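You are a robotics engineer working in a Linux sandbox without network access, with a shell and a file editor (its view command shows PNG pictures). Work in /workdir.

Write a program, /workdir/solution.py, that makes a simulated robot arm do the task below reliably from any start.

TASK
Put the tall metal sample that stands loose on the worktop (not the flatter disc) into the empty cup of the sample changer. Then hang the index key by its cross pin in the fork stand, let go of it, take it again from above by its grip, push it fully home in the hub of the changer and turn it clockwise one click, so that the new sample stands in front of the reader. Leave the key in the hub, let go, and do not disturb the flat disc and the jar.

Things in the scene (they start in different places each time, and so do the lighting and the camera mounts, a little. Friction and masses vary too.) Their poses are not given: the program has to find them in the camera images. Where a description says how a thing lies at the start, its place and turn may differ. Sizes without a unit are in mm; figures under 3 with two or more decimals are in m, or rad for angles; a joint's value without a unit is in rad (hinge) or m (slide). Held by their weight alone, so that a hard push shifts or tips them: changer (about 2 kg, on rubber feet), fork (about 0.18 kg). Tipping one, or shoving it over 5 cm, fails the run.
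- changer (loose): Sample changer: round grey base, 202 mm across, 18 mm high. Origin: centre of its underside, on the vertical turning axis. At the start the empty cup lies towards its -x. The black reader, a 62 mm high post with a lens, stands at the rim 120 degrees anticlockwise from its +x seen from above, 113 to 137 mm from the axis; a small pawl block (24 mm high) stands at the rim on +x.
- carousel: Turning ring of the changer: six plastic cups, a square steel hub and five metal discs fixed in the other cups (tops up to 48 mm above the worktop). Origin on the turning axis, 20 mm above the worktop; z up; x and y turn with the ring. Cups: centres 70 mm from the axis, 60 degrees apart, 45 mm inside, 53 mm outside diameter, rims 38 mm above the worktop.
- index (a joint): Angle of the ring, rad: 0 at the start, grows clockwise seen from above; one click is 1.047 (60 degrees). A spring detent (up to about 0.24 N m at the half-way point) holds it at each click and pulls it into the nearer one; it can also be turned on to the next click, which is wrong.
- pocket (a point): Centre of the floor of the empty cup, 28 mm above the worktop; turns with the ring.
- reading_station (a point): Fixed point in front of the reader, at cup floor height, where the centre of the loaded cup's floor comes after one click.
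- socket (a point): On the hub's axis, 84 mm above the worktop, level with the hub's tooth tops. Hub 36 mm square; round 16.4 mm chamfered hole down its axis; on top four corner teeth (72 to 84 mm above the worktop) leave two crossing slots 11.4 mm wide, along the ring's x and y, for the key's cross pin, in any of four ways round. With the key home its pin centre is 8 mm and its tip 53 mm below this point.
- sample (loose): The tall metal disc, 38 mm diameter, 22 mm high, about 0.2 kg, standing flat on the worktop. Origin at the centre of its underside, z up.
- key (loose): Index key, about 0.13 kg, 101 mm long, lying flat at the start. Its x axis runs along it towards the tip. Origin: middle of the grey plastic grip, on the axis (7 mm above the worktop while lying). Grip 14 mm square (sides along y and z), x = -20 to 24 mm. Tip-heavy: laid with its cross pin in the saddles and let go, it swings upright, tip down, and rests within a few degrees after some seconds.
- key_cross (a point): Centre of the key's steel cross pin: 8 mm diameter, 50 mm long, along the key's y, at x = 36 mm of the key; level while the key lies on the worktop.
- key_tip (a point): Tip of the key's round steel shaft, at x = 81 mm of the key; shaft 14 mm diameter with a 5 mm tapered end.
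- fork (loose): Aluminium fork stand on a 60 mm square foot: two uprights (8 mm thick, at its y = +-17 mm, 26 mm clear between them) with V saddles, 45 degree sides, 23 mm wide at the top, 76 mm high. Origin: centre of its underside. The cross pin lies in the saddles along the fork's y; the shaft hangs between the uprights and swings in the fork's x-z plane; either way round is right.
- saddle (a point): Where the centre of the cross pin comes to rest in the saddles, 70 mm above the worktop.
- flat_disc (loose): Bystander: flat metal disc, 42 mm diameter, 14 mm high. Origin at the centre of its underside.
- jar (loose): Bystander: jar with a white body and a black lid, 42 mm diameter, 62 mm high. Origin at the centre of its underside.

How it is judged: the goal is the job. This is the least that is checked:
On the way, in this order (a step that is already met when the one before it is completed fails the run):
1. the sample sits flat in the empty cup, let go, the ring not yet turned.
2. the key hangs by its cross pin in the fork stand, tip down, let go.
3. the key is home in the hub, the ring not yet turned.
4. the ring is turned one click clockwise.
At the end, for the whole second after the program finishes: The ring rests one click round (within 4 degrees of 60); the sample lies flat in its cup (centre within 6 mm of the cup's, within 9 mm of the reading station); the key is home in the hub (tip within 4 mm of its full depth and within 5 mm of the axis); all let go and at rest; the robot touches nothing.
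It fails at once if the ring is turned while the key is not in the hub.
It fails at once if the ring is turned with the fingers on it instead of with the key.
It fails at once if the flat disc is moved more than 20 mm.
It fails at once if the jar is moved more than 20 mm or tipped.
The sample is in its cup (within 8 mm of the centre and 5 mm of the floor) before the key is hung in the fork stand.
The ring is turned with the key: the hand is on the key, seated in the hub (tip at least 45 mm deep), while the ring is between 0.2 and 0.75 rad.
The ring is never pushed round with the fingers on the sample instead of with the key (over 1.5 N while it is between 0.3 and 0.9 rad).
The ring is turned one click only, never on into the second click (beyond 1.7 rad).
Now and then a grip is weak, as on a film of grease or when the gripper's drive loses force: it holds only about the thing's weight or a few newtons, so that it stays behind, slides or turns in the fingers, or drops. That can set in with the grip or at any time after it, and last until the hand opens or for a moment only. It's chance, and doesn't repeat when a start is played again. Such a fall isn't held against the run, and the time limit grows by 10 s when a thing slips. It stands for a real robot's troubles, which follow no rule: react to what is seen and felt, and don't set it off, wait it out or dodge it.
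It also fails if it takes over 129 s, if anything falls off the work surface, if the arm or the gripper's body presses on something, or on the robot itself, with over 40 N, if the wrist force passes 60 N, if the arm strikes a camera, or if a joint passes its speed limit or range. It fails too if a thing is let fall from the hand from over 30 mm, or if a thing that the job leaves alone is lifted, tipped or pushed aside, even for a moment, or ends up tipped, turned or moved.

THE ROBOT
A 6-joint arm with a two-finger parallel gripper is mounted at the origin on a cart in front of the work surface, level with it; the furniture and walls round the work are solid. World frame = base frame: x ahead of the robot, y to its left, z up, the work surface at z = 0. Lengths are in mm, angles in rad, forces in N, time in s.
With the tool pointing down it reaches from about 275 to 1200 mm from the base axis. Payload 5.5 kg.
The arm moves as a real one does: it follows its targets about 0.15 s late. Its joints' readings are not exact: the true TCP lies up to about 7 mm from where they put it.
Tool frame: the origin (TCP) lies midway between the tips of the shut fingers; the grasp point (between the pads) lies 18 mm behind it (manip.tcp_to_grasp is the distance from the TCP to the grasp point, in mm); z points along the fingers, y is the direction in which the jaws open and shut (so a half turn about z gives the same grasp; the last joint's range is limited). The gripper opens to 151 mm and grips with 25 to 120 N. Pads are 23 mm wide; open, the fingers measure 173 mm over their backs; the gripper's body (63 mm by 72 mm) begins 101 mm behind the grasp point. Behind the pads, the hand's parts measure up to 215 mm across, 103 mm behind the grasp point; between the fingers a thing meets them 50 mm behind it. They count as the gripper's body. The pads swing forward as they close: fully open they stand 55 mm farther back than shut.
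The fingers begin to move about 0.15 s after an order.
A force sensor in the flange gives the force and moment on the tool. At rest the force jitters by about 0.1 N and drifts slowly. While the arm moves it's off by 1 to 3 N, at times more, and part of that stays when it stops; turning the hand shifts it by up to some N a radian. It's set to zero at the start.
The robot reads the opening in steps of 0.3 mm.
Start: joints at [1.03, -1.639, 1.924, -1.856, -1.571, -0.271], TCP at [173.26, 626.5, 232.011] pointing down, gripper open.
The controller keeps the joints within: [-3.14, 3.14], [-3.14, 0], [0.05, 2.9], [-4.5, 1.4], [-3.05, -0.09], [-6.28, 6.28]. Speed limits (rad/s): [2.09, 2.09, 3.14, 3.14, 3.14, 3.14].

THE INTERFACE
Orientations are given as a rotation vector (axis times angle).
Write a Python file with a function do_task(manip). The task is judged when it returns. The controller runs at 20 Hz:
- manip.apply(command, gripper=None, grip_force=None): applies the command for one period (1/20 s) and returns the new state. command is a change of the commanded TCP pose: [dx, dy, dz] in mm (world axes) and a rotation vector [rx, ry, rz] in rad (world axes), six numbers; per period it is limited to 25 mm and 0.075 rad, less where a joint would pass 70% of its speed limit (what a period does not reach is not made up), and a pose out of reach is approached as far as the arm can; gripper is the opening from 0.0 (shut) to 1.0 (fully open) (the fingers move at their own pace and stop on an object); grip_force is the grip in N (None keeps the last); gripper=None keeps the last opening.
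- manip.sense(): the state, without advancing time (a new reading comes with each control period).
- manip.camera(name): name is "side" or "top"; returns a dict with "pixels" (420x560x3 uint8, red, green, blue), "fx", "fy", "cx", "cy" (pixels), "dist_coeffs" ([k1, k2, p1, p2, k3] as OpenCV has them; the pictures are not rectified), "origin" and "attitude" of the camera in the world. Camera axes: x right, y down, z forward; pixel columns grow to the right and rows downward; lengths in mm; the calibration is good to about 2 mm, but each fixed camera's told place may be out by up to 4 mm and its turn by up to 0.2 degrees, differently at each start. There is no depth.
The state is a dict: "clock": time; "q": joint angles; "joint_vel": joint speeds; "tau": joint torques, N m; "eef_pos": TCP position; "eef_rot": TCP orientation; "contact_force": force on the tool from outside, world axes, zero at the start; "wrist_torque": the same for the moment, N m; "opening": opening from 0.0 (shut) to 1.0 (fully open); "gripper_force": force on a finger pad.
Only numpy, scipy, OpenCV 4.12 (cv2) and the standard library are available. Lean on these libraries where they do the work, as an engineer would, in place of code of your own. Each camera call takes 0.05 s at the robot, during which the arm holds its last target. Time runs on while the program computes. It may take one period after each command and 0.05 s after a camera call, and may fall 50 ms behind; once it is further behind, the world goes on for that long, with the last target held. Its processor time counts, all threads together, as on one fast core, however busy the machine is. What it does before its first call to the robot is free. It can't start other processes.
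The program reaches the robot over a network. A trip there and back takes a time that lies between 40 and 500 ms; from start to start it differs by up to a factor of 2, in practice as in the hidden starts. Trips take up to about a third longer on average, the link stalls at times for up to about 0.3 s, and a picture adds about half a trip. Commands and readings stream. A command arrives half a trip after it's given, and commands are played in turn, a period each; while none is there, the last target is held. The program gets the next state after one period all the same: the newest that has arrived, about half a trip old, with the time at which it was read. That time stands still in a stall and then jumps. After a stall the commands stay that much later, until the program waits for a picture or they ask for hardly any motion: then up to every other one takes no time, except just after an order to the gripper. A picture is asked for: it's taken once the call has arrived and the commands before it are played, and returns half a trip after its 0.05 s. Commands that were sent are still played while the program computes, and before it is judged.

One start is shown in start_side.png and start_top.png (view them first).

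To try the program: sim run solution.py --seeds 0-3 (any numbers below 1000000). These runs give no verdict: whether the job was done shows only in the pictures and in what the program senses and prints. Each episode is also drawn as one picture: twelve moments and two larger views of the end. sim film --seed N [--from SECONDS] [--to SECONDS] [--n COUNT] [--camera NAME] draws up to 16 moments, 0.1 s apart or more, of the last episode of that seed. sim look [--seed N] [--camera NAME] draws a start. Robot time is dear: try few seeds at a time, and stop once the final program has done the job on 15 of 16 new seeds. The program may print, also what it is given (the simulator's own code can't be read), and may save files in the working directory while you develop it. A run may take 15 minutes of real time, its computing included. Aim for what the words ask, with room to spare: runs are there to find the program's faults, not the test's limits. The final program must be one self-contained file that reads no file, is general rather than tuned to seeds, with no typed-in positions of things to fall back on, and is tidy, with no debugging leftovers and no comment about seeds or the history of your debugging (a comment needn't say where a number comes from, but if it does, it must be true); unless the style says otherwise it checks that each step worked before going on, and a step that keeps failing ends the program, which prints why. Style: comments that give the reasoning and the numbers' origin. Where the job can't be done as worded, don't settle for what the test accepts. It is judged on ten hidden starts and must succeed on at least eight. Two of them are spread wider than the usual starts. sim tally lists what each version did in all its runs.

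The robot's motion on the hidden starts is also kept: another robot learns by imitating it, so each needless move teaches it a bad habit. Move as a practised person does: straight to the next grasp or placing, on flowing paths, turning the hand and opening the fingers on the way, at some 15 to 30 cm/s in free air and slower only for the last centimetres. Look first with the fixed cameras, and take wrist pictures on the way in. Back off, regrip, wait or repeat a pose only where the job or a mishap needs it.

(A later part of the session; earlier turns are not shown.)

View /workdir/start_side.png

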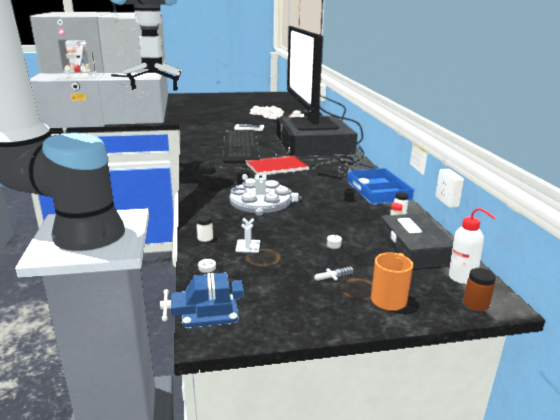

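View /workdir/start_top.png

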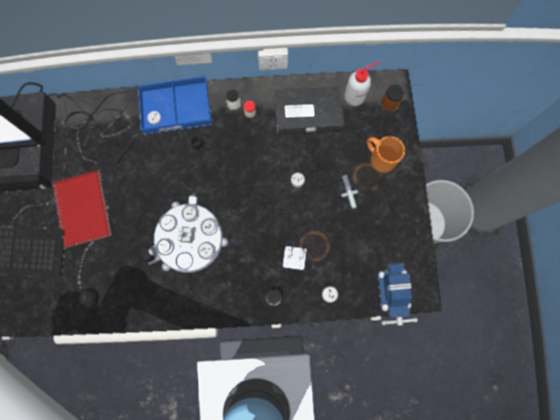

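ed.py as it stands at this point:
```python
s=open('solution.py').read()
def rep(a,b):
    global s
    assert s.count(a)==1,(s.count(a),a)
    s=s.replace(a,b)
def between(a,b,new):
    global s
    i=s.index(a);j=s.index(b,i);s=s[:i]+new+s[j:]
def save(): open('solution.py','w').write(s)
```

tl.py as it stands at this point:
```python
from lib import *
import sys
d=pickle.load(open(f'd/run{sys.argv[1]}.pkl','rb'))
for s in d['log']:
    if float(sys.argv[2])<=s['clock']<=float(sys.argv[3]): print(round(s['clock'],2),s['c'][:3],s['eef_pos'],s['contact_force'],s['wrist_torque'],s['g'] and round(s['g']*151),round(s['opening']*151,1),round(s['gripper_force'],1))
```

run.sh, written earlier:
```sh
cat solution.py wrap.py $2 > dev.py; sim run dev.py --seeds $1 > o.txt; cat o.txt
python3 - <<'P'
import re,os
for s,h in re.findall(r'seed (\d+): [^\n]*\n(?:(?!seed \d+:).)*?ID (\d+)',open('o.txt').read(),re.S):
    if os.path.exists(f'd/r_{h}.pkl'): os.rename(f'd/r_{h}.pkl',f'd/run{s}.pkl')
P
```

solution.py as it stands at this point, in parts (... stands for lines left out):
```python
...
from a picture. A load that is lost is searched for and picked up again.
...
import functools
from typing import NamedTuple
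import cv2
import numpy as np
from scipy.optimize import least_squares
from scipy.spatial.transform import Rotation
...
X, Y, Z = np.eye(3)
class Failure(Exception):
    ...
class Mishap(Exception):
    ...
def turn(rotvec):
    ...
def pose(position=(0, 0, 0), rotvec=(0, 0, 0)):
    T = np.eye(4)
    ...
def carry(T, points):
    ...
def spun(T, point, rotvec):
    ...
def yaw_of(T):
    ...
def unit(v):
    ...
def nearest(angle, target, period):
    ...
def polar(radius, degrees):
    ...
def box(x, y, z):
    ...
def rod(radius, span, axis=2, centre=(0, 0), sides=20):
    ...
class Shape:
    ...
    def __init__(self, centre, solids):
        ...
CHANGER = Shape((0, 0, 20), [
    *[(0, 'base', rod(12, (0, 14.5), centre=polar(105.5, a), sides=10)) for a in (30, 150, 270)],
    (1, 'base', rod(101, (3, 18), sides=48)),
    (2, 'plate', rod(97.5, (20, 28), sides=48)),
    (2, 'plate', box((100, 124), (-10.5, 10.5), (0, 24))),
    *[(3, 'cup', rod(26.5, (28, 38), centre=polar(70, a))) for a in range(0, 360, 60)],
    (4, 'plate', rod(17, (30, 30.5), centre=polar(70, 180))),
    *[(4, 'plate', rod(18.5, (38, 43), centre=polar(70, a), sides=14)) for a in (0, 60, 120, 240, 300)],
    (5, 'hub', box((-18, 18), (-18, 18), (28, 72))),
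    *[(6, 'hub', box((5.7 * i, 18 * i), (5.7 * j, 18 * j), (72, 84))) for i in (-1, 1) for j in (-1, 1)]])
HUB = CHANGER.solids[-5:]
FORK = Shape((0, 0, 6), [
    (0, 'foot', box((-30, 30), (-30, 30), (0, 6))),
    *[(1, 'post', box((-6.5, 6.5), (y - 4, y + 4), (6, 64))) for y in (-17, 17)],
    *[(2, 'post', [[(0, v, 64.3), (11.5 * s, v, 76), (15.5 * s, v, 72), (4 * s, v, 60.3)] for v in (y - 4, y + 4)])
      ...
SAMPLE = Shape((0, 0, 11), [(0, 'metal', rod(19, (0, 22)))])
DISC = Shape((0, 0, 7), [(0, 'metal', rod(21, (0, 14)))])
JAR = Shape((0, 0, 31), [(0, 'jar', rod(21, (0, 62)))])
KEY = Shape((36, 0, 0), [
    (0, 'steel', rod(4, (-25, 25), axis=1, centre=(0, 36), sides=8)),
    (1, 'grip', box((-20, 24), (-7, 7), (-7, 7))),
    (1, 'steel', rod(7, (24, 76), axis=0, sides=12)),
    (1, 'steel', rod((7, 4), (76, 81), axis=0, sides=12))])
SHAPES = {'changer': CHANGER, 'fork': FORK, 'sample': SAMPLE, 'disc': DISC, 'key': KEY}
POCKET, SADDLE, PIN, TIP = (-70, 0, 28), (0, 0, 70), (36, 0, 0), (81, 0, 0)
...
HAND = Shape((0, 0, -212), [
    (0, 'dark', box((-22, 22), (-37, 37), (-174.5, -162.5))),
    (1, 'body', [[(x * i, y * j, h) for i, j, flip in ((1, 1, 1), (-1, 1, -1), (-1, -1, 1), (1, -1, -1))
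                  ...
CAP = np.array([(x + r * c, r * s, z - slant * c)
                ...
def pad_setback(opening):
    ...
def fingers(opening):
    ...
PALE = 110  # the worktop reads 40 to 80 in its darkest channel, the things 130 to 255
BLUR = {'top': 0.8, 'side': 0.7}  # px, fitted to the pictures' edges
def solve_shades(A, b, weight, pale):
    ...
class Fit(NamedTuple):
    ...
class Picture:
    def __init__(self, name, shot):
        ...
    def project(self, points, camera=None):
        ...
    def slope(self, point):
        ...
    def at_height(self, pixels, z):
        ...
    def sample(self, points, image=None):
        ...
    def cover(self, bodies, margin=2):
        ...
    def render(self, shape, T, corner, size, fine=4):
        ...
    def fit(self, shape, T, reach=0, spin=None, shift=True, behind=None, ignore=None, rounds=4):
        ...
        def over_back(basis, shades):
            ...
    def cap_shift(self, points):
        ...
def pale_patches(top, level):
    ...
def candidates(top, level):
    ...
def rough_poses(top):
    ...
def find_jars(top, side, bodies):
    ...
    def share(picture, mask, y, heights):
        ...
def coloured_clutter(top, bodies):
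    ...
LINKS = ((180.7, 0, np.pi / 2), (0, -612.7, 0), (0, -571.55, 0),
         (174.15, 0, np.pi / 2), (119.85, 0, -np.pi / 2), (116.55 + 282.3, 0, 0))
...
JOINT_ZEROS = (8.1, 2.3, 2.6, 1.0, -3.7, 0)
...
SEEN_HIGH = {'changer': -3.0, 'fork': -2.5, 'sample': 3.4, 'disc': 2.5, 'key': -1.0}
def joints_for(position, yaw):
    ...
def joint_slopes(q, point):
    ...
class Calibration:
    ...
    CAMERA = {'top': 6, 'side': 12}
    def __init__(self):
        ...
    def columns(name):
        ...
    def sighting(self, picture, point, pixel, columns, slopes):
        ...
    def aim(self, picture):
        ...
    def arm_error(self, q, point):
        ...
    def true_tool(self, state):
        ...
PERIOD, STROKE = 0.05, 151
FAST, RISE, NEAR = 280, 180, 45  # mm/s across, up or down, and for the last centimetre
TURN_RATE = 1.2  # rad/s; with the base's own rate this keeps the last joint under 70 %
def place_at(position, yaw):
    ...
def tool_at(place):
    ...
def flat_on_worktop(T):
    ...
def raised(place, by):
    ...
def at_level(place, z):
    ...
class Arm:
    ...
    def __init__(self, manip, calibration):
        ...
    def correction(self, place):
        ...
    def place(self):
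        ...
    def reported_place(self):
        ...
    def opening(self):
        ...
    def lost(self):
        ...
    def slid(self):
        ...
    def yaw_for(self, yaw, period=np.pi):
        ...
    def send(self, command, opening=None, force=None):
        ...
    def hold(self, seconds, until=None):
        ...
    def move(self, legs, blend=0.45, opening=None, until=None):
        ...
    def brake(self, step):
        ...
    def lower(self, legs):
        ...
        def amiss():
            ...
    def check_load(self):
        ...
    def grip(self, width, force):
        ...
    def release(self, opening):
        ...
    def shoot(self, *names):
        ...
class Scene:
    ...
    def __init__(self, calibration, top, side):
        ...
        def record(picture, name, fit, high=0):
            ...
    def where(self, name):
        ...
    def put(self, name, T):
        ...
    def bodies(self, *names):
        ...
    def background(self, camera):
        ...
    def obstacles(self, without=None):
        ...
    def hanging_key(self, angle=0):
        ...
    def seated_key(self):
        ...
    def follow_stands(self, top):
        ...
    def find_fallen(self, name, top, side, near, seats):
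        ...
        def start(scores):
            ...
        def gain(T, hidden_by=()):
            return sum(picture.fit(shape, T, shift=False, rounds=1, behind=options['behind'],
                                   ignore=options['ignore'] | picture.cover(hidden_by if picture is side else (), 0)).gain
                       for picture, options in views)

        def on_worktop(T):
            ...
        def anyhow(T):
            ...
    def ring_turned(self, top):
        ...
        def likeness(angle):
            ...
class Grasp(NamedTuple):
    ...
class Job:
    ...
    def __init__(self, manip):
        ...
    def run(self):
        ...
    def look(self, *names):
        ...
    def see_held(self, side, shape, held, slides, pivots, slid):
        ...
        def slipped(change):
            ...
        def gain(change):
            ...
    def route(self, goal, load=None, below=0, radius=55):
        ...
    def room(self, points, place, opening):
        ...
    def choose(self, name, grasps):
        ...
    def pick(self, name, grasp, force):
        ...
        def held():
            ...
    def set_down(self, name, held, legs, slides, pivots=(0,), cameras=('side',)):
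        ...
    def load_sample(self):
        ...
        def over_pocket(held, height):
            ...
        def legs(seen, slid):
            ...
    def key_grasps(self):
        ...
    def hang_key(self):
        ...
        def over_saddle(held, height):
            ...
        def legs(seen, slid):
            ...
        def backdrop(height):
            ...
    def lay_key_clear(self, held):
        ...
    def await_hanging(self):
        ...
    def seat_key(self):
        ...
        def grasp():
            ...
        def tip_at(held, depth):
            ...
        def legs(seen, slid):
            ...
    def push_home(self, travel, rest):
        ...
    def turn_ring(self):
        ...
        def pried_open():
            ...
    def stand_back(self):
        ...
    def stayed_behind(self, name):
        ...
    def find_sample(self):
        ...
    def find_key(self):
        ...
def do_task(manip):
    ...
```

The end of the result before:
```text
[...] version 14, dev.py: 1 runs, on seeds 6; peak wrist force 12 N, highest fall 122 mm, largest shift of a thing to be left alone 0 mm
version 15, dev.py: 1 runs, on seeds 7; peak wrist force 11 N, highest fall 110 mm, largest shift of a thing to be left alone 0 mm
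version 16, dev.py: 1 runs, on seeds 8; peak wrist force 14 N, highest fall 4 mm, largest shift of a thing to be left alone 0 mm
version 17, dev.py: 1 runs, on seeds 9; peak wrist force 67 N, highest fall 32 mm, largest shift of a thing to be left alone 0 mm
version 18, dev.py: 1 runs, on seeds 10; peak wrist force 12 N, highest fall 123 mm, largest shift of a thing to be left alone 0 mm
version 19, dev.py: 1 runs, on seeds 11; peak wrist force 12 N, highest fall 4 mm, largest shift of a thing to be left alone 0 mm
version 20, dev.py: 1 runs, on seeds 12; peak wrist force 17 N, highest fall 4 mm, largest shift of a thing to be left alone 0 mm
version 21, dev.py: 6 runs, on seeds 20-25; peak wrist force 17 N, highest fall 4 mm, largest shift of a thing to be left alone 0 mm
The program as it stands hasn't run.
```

```bash
cd /workdir && python3 - <<'P'
from ed import *
import ed
ed.rep("""            return sum(picture.fit(shape, T, shift=False, rounds=1, behind=options['behind'],
                                   ignore=options['ignore'] | picture.cover(hidden_by if picture is side else (), 0)).gain
                       for picture, options in views)
""","""            hidden = {'top': False, 'side': side.cover(hidden_by, 0)}
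            return sum(picture.fit(shape, T, shift=False, rounds=1, behind=options['behind'],
                                   ignore=options['ignore'] | hidden[picture.name]).gain
                       for picture, options in views)
""")
ed.save()
P
bash run.sh 26-29
```

```text
seed 26: ran (55.83 s, 0.97 s of it while the program computed)
  peaks (forces smoothed over 0.04 s; joint_speed as a share of its limit): {'wrist_N': 12.52, 'joint_speed': 0.38}
  printed:
    ID 279059
    7.3 s, load_sample: the load slipped from the fingers
    CHECK t=49.3 turned True off click 2.2 deg key dz -3 gain 26 bystander px 0 moved set()
    Done: the sample is loaded and the ring is one click round.
seed 27: ran (40.98 s, 0.53 s of it while the program computed)
  peaks (forces smoothed over 0.04 s; joint_speed as a share of its limit): {'wrist_N': 11.01, 'joint_speed': 0.43}
  printed:
    ID 285879
    CHECK t=34.6 turned True off click 1.5 deg key dz -3 gain 37 bystander px 0 moved set()
    Done: the sample is loaded and the ring is one click round.
seed 28: ran (41.58 s, 0.5 s of it while the program computed)
  peaks (forces smoothed over 0.04 s; joint_speed as a share of its limit): {'wrist_N': 16.08, 'joint_speed': 0.4}
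  printed:
    ID 270788
    CHECK t=35.0 turned True off click 2.0 deg key dz 0 gain 48 bystander px 0 moved set()
    Done: the sample is loaded and the ring is one click round.
seed 29: ran (41.02 s, 0.55 s of it while the program computed)
  peaks (forces smoothed over 0.04 s; joint_speed as a share of its limit): {'wrist_N': 12.45, 'joint_speed': 0.42}
  printed:
    ID 297065
    CHECK t=34.3 turned True off click 0.6 deg key dz 0 gain 64 bystander px 24 moved set()
    Done: the sample is loaded and the ring is one click round.
seed 26 drawn, picture: /workdir/pics/film_62_26.png
seed 27 drawn, picture: /workdir/pics/film_62_27.png
seed 28 drawn, picture: /workdir/pics/film_62_28.png
seed 29 drawn, picture: /workdir/pics/film_62_29.png
4 run
```

```bash
cd /workdir && cat > ck.py <<'P'
import pickle,sys,numpy as np,cv2
from solution import *
np.set_printoptions(precision=2,suppress=True,linewidth=200)
ims=[]
for s in sys.argv[1:]:
    d=pickle.load(open(f'd/run{s}.pkl','rb'));P=d['pics']
    cal=Calibration();sc=Scene(cal,Picture('top',P[0][1]),Picture('side',P[1][1]));C=sc.where('changer')
    a=cal.aim(sc.first['top']);b=cal.aim(Picture('top',[p for p in P if p[0]=='top'][-1][1]))
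    ang=np.arange(0,360,.25)
    def prof(p,rs,z): return p.sample(np.array([carry(C,np.c_[polar(r,ang).T,np.full(len(ang),z)]) for r in rs]))
    out=[]
    for rs,z in (((84,87,90,93),38),((52,56,60,64,70,76,82),38),((20,22,24),84)):
        A,B=prof(a,rs,z),prof(b,rs,z);A-=A.mean(1,keepdims=True);B-=B.mean(1,keepdims=True)
        k=np.arange(200,281);c=[(np.roll(B,i,1)*A).sum() for i in k];out.append(k[np.argmax(c)]/4)
        k=np.arange(-40,41);c=[(np.roll(B,i,1)*A).sum() for i in k];out.append(60+k[np.argmax(c)]/4)
    print(s,out)
    g=np.stack(np.meshgrid(np.arange(-140,140,.7),np.arange(140,-140,-.7),[38]),-1)[:,:,0]
    ims.append(np.vstack([p.sample(carry(C,g)) for p in (a,b)]))
    L=d['log'];i=[k for k,l in enumerate(L) if l['f']==60][0]
    y0=L[i]['q'][5]
    print([(round(np.degrees(l['q'][5]-y0)),round(float(l['wrist_torque'][2]-L[i]['wrist_torque'][2]),2)) for l in L[i:i+55:2]])
cv2.imwrite('P.png',np.hstack(ims))
P
python3 ck.py 26 27 28 29
```

View /workdir/P.png

View /workdir/pics/film_62_26.png

```text
26 [np.float64(57.5), np.float64(58.0), np.float64(58.25), np.float64(58.0), np.float64(50.0), np.float64(50.0)]
[(0, 0.0), (0, -0.01), (0, -0.02), (0, -0.01), (0, -0.01), (0, -0.01), (0, -0.01), (0, -0.01), (2, 0.01), (3, -0.01), (8, 0.16), (14, 0.12), (18, 0.18), (27, 0.25), (33, 0.31), (41, 0.1), (47, -0.02), (53, -0.05), (54, -0.03), (61, -0.02), (62, -0.03), (64, -0.01), (64, 0.01), (64, 0.03), (64, 0.03), (64, 0.02), (64, 0.02), (64, -0.01)]
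27 [np.float64(58.25), np.float64(58.5), np.float64(58.75), np.float64(58.75), np.float64(50.0), np.float64(69.25)]
[(0, 0.0), (0, -0.01), (0, -0.0), (0, 0.0), (0, -0.0), (0, -0.0), (0, -0.0), (1, 0.0), (3, 0.0), (6, 0.05), (9, 0.2), (16, 0.16), (24, 0.22), (30, 0.3), (37, 0.24), (44, 0.01), (50, -0.02), (54, -0.02), (59, -0.01), (62, -0.0), (63, -0.01), (64, 0.01), (64, 0.02), (64, 0.02), (64, 0.02), (64, 0.01), (64, 0.02), (64, 0.01)]
28 [np.float64(58.0), np.float64(58.0), np.float64(58.25), np.float64(58.25), np.float64(55.75), np.float64(50.0)]
[(0, 0.0), (0, -0.01), (0, 0.0), (0, 0.02), (0, 0.01), (0, 0.01), (0, 0.01), (1, 0.02), (3, 0.05), (5, 0.11), (11, 0.16), (17, 0.17), (24, 0.25), (28, 0.29), (36, 0.28), (44, 0.01), (50, -0.0), (55, -0.0), (60, -0.0), (62, 0.03), (63, -0.0), (64, 0.02), (64, 0.03), (64, 0.04), (64, 0.03), (64, 0.04), (64, 0.04), (64, -0.01)]
29 [np.float64(59.25), np.float64(59.25), np.float64(59.5), np.float64(59.5), np.float64(52.75), np.float64(50.0)]
[(0, 0.0), (0, -0.0), (0, 0.01), (0, 0.01), (0, -0.01), (0, -0.0), (0, -0.01), (0, -0.0), (2, 0.01), (5, 0.03), (8, 0.15), (14, 0.14), (21, 0.18), (28, 0.24), (34, 0.26), (40, 0.09), (48, -0.06), (53, -0.09), (58, -0.09), (61, -0.09), (63, -0.07), (64, -0.07), (64, -0.07), (64, -0.08), (64, -0.07), (64, -0.07), (64, -0.08), (64, -0.11)]
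[ WARN:0@2.328] global loadsave.cpp:1063 imwrite_ Unsupported depth image for selected encoder is fallbacked to CV_8U.
```

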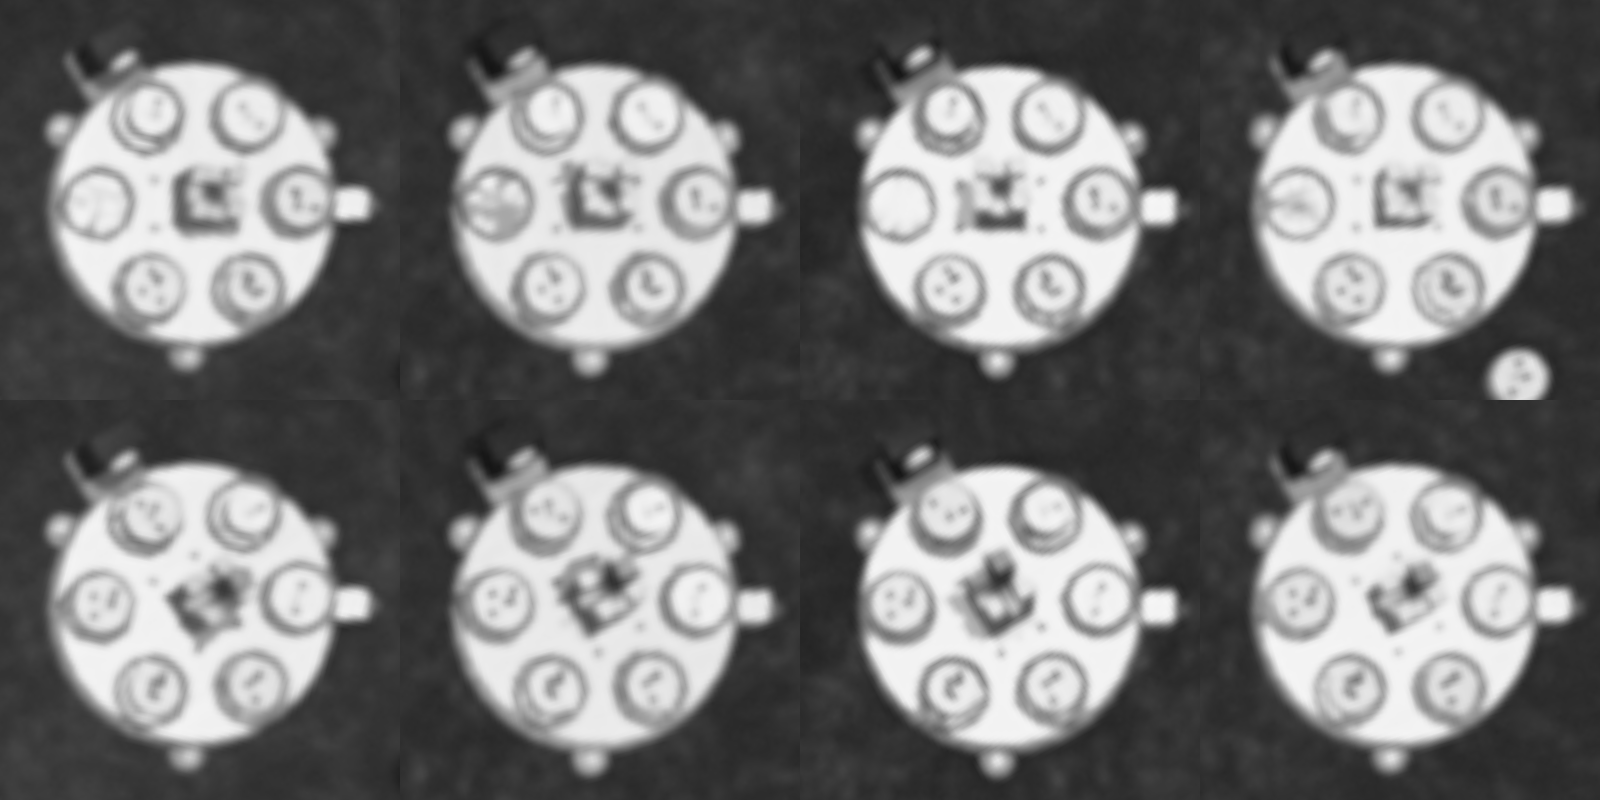

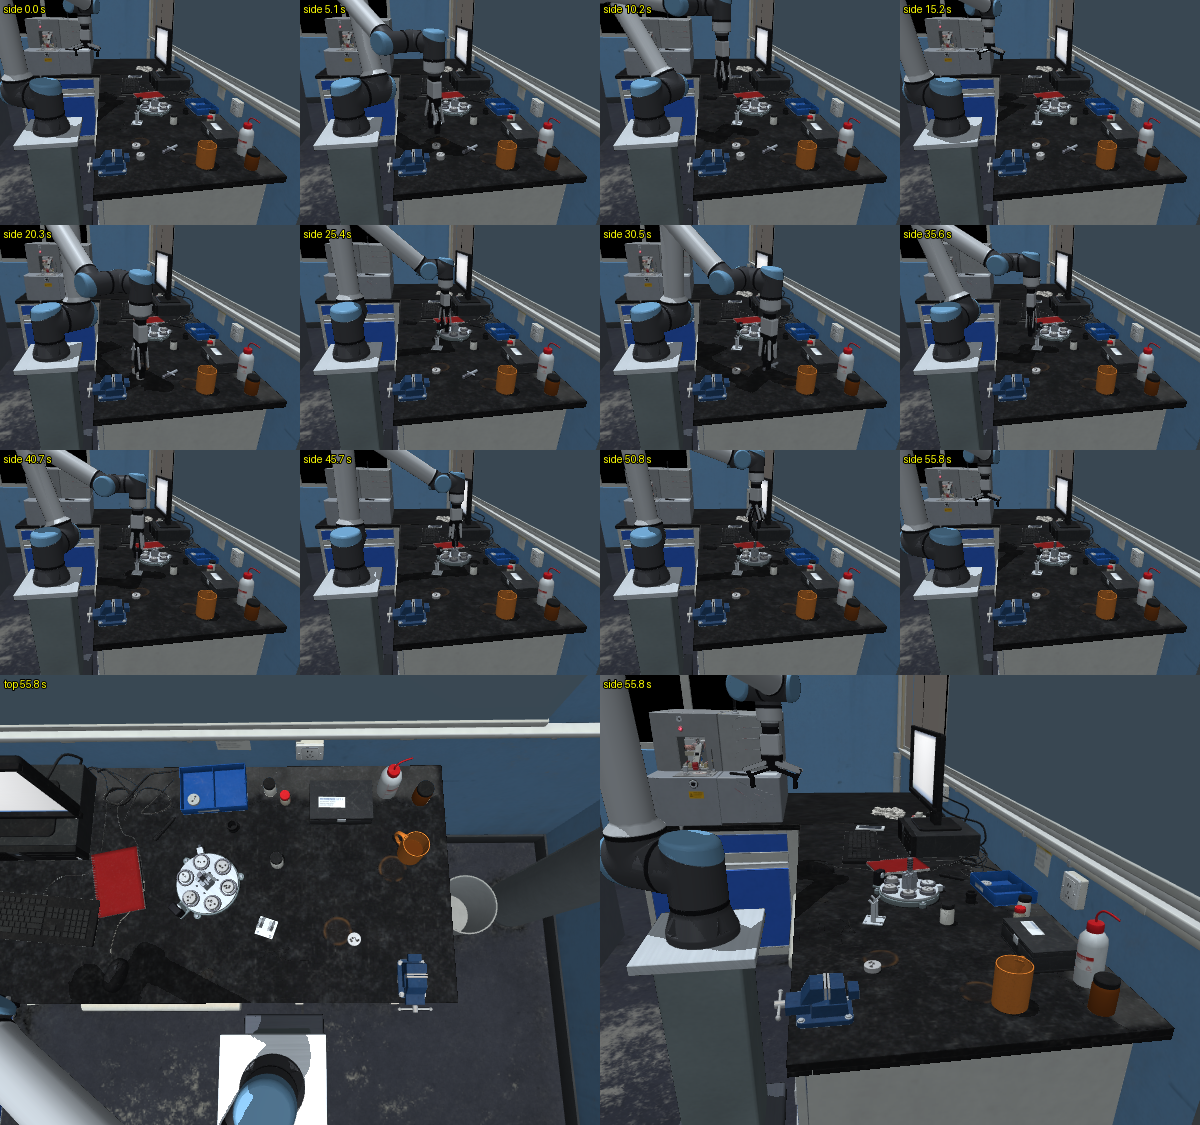

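```bash
cd /workdir && python3 tl.py 26 5.4 8.6; python3 - <<'P'
import pickle
d=pickle.load(open('d/run26.pkl','rb'));print([(p[0],round(p[2]['clock'],1)) for p in d['pics']])
P
```

```text
5.46 [ 0.   -0.01 -1.46] [ 435.88 -340.75   68.17] [ 0.39 -0.81  1.76] [-0.29 -0.04 -0.03] 56 56.0 0.0
5.53 [ 0.   -0.   -0.94] [ 436.94 -347.18   59.37] [-1.17 -0.7   2.19] [-0.24 -0.04 -0.02] 56 56.0 0.0
5.58 [ 0.   -0.   -0.53] [ 437.36 -349.95   51.98] [-1.15 -0.94  0.57] [-0.2  -0.01 -0.02] 56 56.0 0.0
5.62 [ 0.   -0.   -0.22] [ 437.55 -351.32   45.72] [ 0.88 -1.21 -0.22] [-0.14 -0.    0.  ] 56 56.0 0.0
5.65 [ 0.   -0.   -0.06] [ 437.63 -352.     40.87] [-1.24  0.28 -0.65] [-0.1  -0.   -0.01] 56 56.0 0.0
5.7 [ 0. -0. -0.] [ 437.67 -352.57   34.13] [-1.13 -1.02 -0.59] [-0.08  0.01  0.  ] 56 56.0 0.0
5.78 [0. 0. 0.] [ 437.67 -352.93   25.84] [ 0.66  0.32 -1.34] [-0.03  0.   -0.01] 0.0 56.0 0.0
5.83 [0. 0. 0.] [ 437.67 -353.03   21.66] [ 0.47 -1.17 -1.2 ] [-0.04  0.01  0.01] 0.0 56.0 0.0
5.87 [0. 0. 0.] [ 437.69 -353.1    19.01] [-0.59 -0.49  0.25] [-0.04  0.01 -0.01] 0.0 56.0 0.0
5.9 [0. 0. 0.] [ 437.7  -353.13   17.26] [-0.18  0.16 -0.15] [-0.03  0.    0.01] 0.0 56.0 0.0
5.95 [0. 0. 0.] [ 437.7  -353.16   15.27] [-0.79  0.08 -0.74] [-0.01  0.   -0.  ] 0.0 56.0 0.0
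6.01 [0. 0. 0.] [ 437.72 -353.21   13.75] [-0.3  -0.33 -0.16] [-0.04  0.   -0.  ] 0.0 56.0 0.0
6.07 [0. 0. 0.] [ 437.75 -353.24   12.87] [-0.49 -0.58 -0.69] [-0.03  0.02 -0.01] 0.0 56.0 0.0
6.12 [0. 0. 0.] [ 437.77 -353.27   12.44] [-0.31 -0.21 -0.23] [-0.03  0.   -0.  ] 0.0 56.0 0.0
6.16 [0. 0. 0.] [ 437.78 -353.29   12.23] [-0.07 -0.23 -0.19] [-0.03  0.02 -0.01] 0.0 56.0 0.0
6.21 [0. 0. 0.] [ 437.79 -353.32   12.1 ] [-0.12  0.16  0.41] [-0.04  0.02 -0.01] 0.0 56.0 0.0
6.26 [0. 0. 0.] [ 437.81 -353.33   12.03] [-0.01  0.36  0.22] [-0.04  0.02 -0.01] 0.0 52.2 0.0
6.31 [0. 0. 0.] [ 437.82 -353.34   11.99] [-0.18  0.23  0.21] [-0.04  0.02 -0.01] 0.0 44.3 0.0
6.38 [0. 0. 0.] [ 437.94 -353.52   12.17] [0.27 0.45 8.97] [ 0.33  0.16 -0.  ] 0.0 36.1 24.6
6.4 [-0.    0.    0.17] [ 438.02 -353.62   12.27] [-1.1   1.44  6.8 ] [ 0.63  0.45 -0.  ] 0.0 36.1 24.5
6.45 [-0.    0.    0.79] [ 438.01 -353.63   12.28] [-0.97  1.6   6.96] [ 0.6   0.41 -0.  ] 0.0 36.1 24.5
6.52 [-0.    0.01  1.97] [ 438.02 -353.63   12.28] [-0.98  1.61  6.93] [0.6  0.41 0.  ] 0.0 36.1 24.5
6.57 [-0.01  0.02  3.6 ] [ 438.   -353.59   12.21] [ 0.52 -0.21  2.54] [-0.17 -0.11 -0.  ] 0.0 36.1 25.9
6.62 [-0.01  0.02  5.4 ] [ 437.99 -353.59   12.18] [ 0.14 -0.22  2.75] [-0.13 -0.1  -0.01] 0.0 36.1 25.9
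6.67 [-0.02  0.03  7.03] [ 437.99 -353.6    12.17] [ 0.13 -0.05  2.5 ] [-0.12 -0.09 -0.01] 0.0 36.1 25.9
6.72 [-0.02  0.03  8.21] [ 437.99 -353.6    12.17] [-0.   -0.01  2.78] [-0.1  -0.09  0.  ] 0.0 36.1 25.9
6.78 [-0.02  0.04  8.83] [ 437.99 -353.6    12.17] [ 0.01 -0.18  2.57] [-0.14 -0.12  0.  ] 0.0 36.1 25.9
6.82 [-0.02  0.04  9.  ] [ 437.97 -353.57   12.19] [ 0.26 -0.22 -0.1 ] [-0.16 -0.09 -0.  ] 0.0 36.4 22.5
6.87 [-0.02  0.04  9.  ] [ 437.84 -353.36   12.23] [-0.57  0.22 -1.97] [-0.02  0.02 -0.  ] 0.0 36.4 21.2
6.92 [-0.02  0.04  9.  ] [ 437.71 -353.19   12.74] [-0.19  0.01 -2.27] [-0.04  0.01  0.01] 0.0 36.4 20.7
6.97 [0.01 0.21 8.89] [ 437.65 -353.11   14.12] [ 0.18 -0.4  -2.92] [-0.03 -0.02  0.  ] 0.0 36.4 19.5
7.01 [0.16 0.93 8.41] [ 437.61 -353.04   16.16] [ 0.33 -0.7  -2.71] [-0.04 -0.03 -0.01] 0.0 36.4 17.7
7.06 [0.46 2.44 7.42] [ 437.58 -352.99   19.86] [ 1.63 -1.73 -2.52] [-0.06 -0.04  0.02] 0.0 36.4 13.6
7.09 [0.9  4.69 5.94] [ 437.58 -353.     23.16] [ 0.75  0.48 -0.52] [ 0.01 -0.01 -0.01] 0.0 34.5 0.0
7.17 [1.43 7.35 4.2 ] [ 437.67 -353.11   33.97] [ 0.04 -0.03 -0.5 ] [-0.02 -0.01 -0.  ] 0.0 13.0 0.0
7.21 [1.07 5.51 3.15] [ 437.7  -353.17   39.06] [-0.14  1.19 -1.2 ] [-0.01 -0.02  0.01] 0.0 4.4 0.0
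7.26 [0.71 3.67 2.1 ] [ 437.77 -353.23   47.22] [ 0.11 -0.32 -0.98] [-0.02 -0.02  0.  ] 0.0 0.0 0.0
7.31 [0.36 1.84 1.05] [ 437.8  -353.29   55.77] [-0.08 -0.95 -2.4 ] [-0.01 -0.01  0.  ] 0.0 0.0 0.0
7.37 [0. 0. 0.] [ 437.87 -353.25   65.98] [-0.82 -0.07 -0.36] [-0.03 -0.01 -0.01] 34 0.0 0.0
7.42 [0. 0. 0.] [ 437.95 -352.97   76.19] [-1.34 -0.17  0.1 ] [-0.09  0.01 -0.02] 34 0.0 0.0
7.47 [0. 0. 0.] [ 438.09 -352.31   83.24] [-0.45 -0.58  0.24] [-0.15  0.02 -0.  ] 34 0.0 0.0
7.52 [0. 0. 0.] [ 438.48 -350.54   91.1 ] [-0.32 -1.27  1.09] [-0.24  0.05 -0.02] 34 0.0 0.0
7.57 [0. 0. 0.] [ 439.17 -347.2    97.94] [-1.59 -1.6   1.07] [-0.17  0.02  0.02] 34 0.0 0.0
7.62 [0. 0. 0.] [ 440.05 -342.62  103.56] [-0.99 -0.47  0.31] [-0.04 -0.    0.  ] 34 0.0 0.0
7.66 [0. 0. 0.] [ 440.81 -338.6   107.31] [-0.52  0.2   0.06] [ 0.07 -0.03  0.  ] 34 -0.0 0.0
7.72 [0. 0. 0.] [ 441.69 -333.68  111.22] [0.98 1.98 0.14] [ 0.14 -0.04 -0.01] 34 -0.0 0.0
7.76 [0. 0. 0.] [ 442.15 -331.11  113.09] [ 0.01  0.95 -0.59] [ 0.14 -0.03 -0.  ] 34 -0.0 0.0
7.83 [0. 0. 0.] [ 442.56 -328.64  114.82] [ 0.37  1.03 -0.48] [ 0.07 -0.01  0.  ] 34 0.0 0.0
7.88 [0. 0. 0.] [ 442.68 -327.65  115.43] [ 0.49  0.63 -0.14] [ 0.03 -0.01  0.01] 34 6.3 0.0
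7.92 [-0.    0.    0.17] [ 442.74 -327.1   115.76] [ 0.38  0.21 -0.74] [ 0.02 -0.01  0.02] 34 14.2 0.0
7.97 [-0.    0.    0.79] [ 442.79 -326.86  115.92] [ 0.36 -0.19 -1.19] [ 0.01 -0.02  0.02] 34 20.9 0.0
8.03 [-0.01  0.01  1.97] [ 442.78 -326.63  116.02] [ 0.23 -0.49 -0.88] [ 0.01 -0.02  0.03] 34 30.4 0.0
8.07 [-0.01  0.02  3.6 ] [ 442.79 -326.53  116.06] [ 0.4  -0.47 -0.63] [ 0.   -0.02  0.02] 34 33.9 0.0
8.12 [-0.01  0.02  5.4 ] [ 442.78 -326.49  116.08] [ 0.16 -0.55 -0.91] [-0.01 -0.02  0.02] 34 33.9 0.0
8.18 [-0.02  0.03  7.03] [ 442.78 -326.47  116.09] [ 0.3  -0.51 -0.71] [-0.01 -0.01  0.03] 34 33.9 0.0
8.22 [-0.02  0.03  8.21] [ 442.78 -326.45  116.1 ] [ 0.36 -0.32 -0.72] [-0.01 -0.01  0.02] 34 33.9 0.0
8.26 [-0.02  0.04  8.83] [ 442.78 -326.44  116.1 ] [ 0.2  -0.59 -0.52] [-0.01 -0.02  0.02] 34 33.9 0.0
8.32 [-0.02  0.04  9.  ] [ 442.78 -326.43  116.14] [ 0.3  -0.39 -0.57] [-0.01 -0.02  0.01] 34 33.9 0.0
8.38 [-0.02  0.04  9.  ] [ 442.73 -326.38  116.39] [-0.18 -0.21 -1.16] [-0.01 -0.02  0.02] 34 33.9 0.0
8.42 [-0.02  0.04  9.  ] [ 442.71 -326.34  116.93] [-0.34 -0.22 -0.85] [-0.02 -0.01  0.01] 34 33.9 0.0
8.45 [-0.02  0.04  9.  ] [ 442.69 -326.31  117.76] [-0.59  0.15 -0.97] [-0.02 -0.01  0.01] 34 33.9 0.0
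8.5 [-0.03  0.08  8.97] [ 442.64 -326.24  119.9 ] [-0.2  -0.52 -1.91] [-0.   -0.02  0.02] 34 33.9 0.0
8.57 [-0.1   0.44  8.74] [ 442.59 -326.18  124.84] [-0.32 -0.25 -1.7 ] [-0.02 -0.01  0.01] 34 33.9 0.0
[('top', 0.3), ('side', 0.9), ('top', 13.3), ('side', 13.8), ('top', 23.3), ('side', 23.8), ('side', 33.0), ('side', 37.9), ('side', 38.4), ('side', 42.9), ('top', 53.5), ('side', 54.1)]
```

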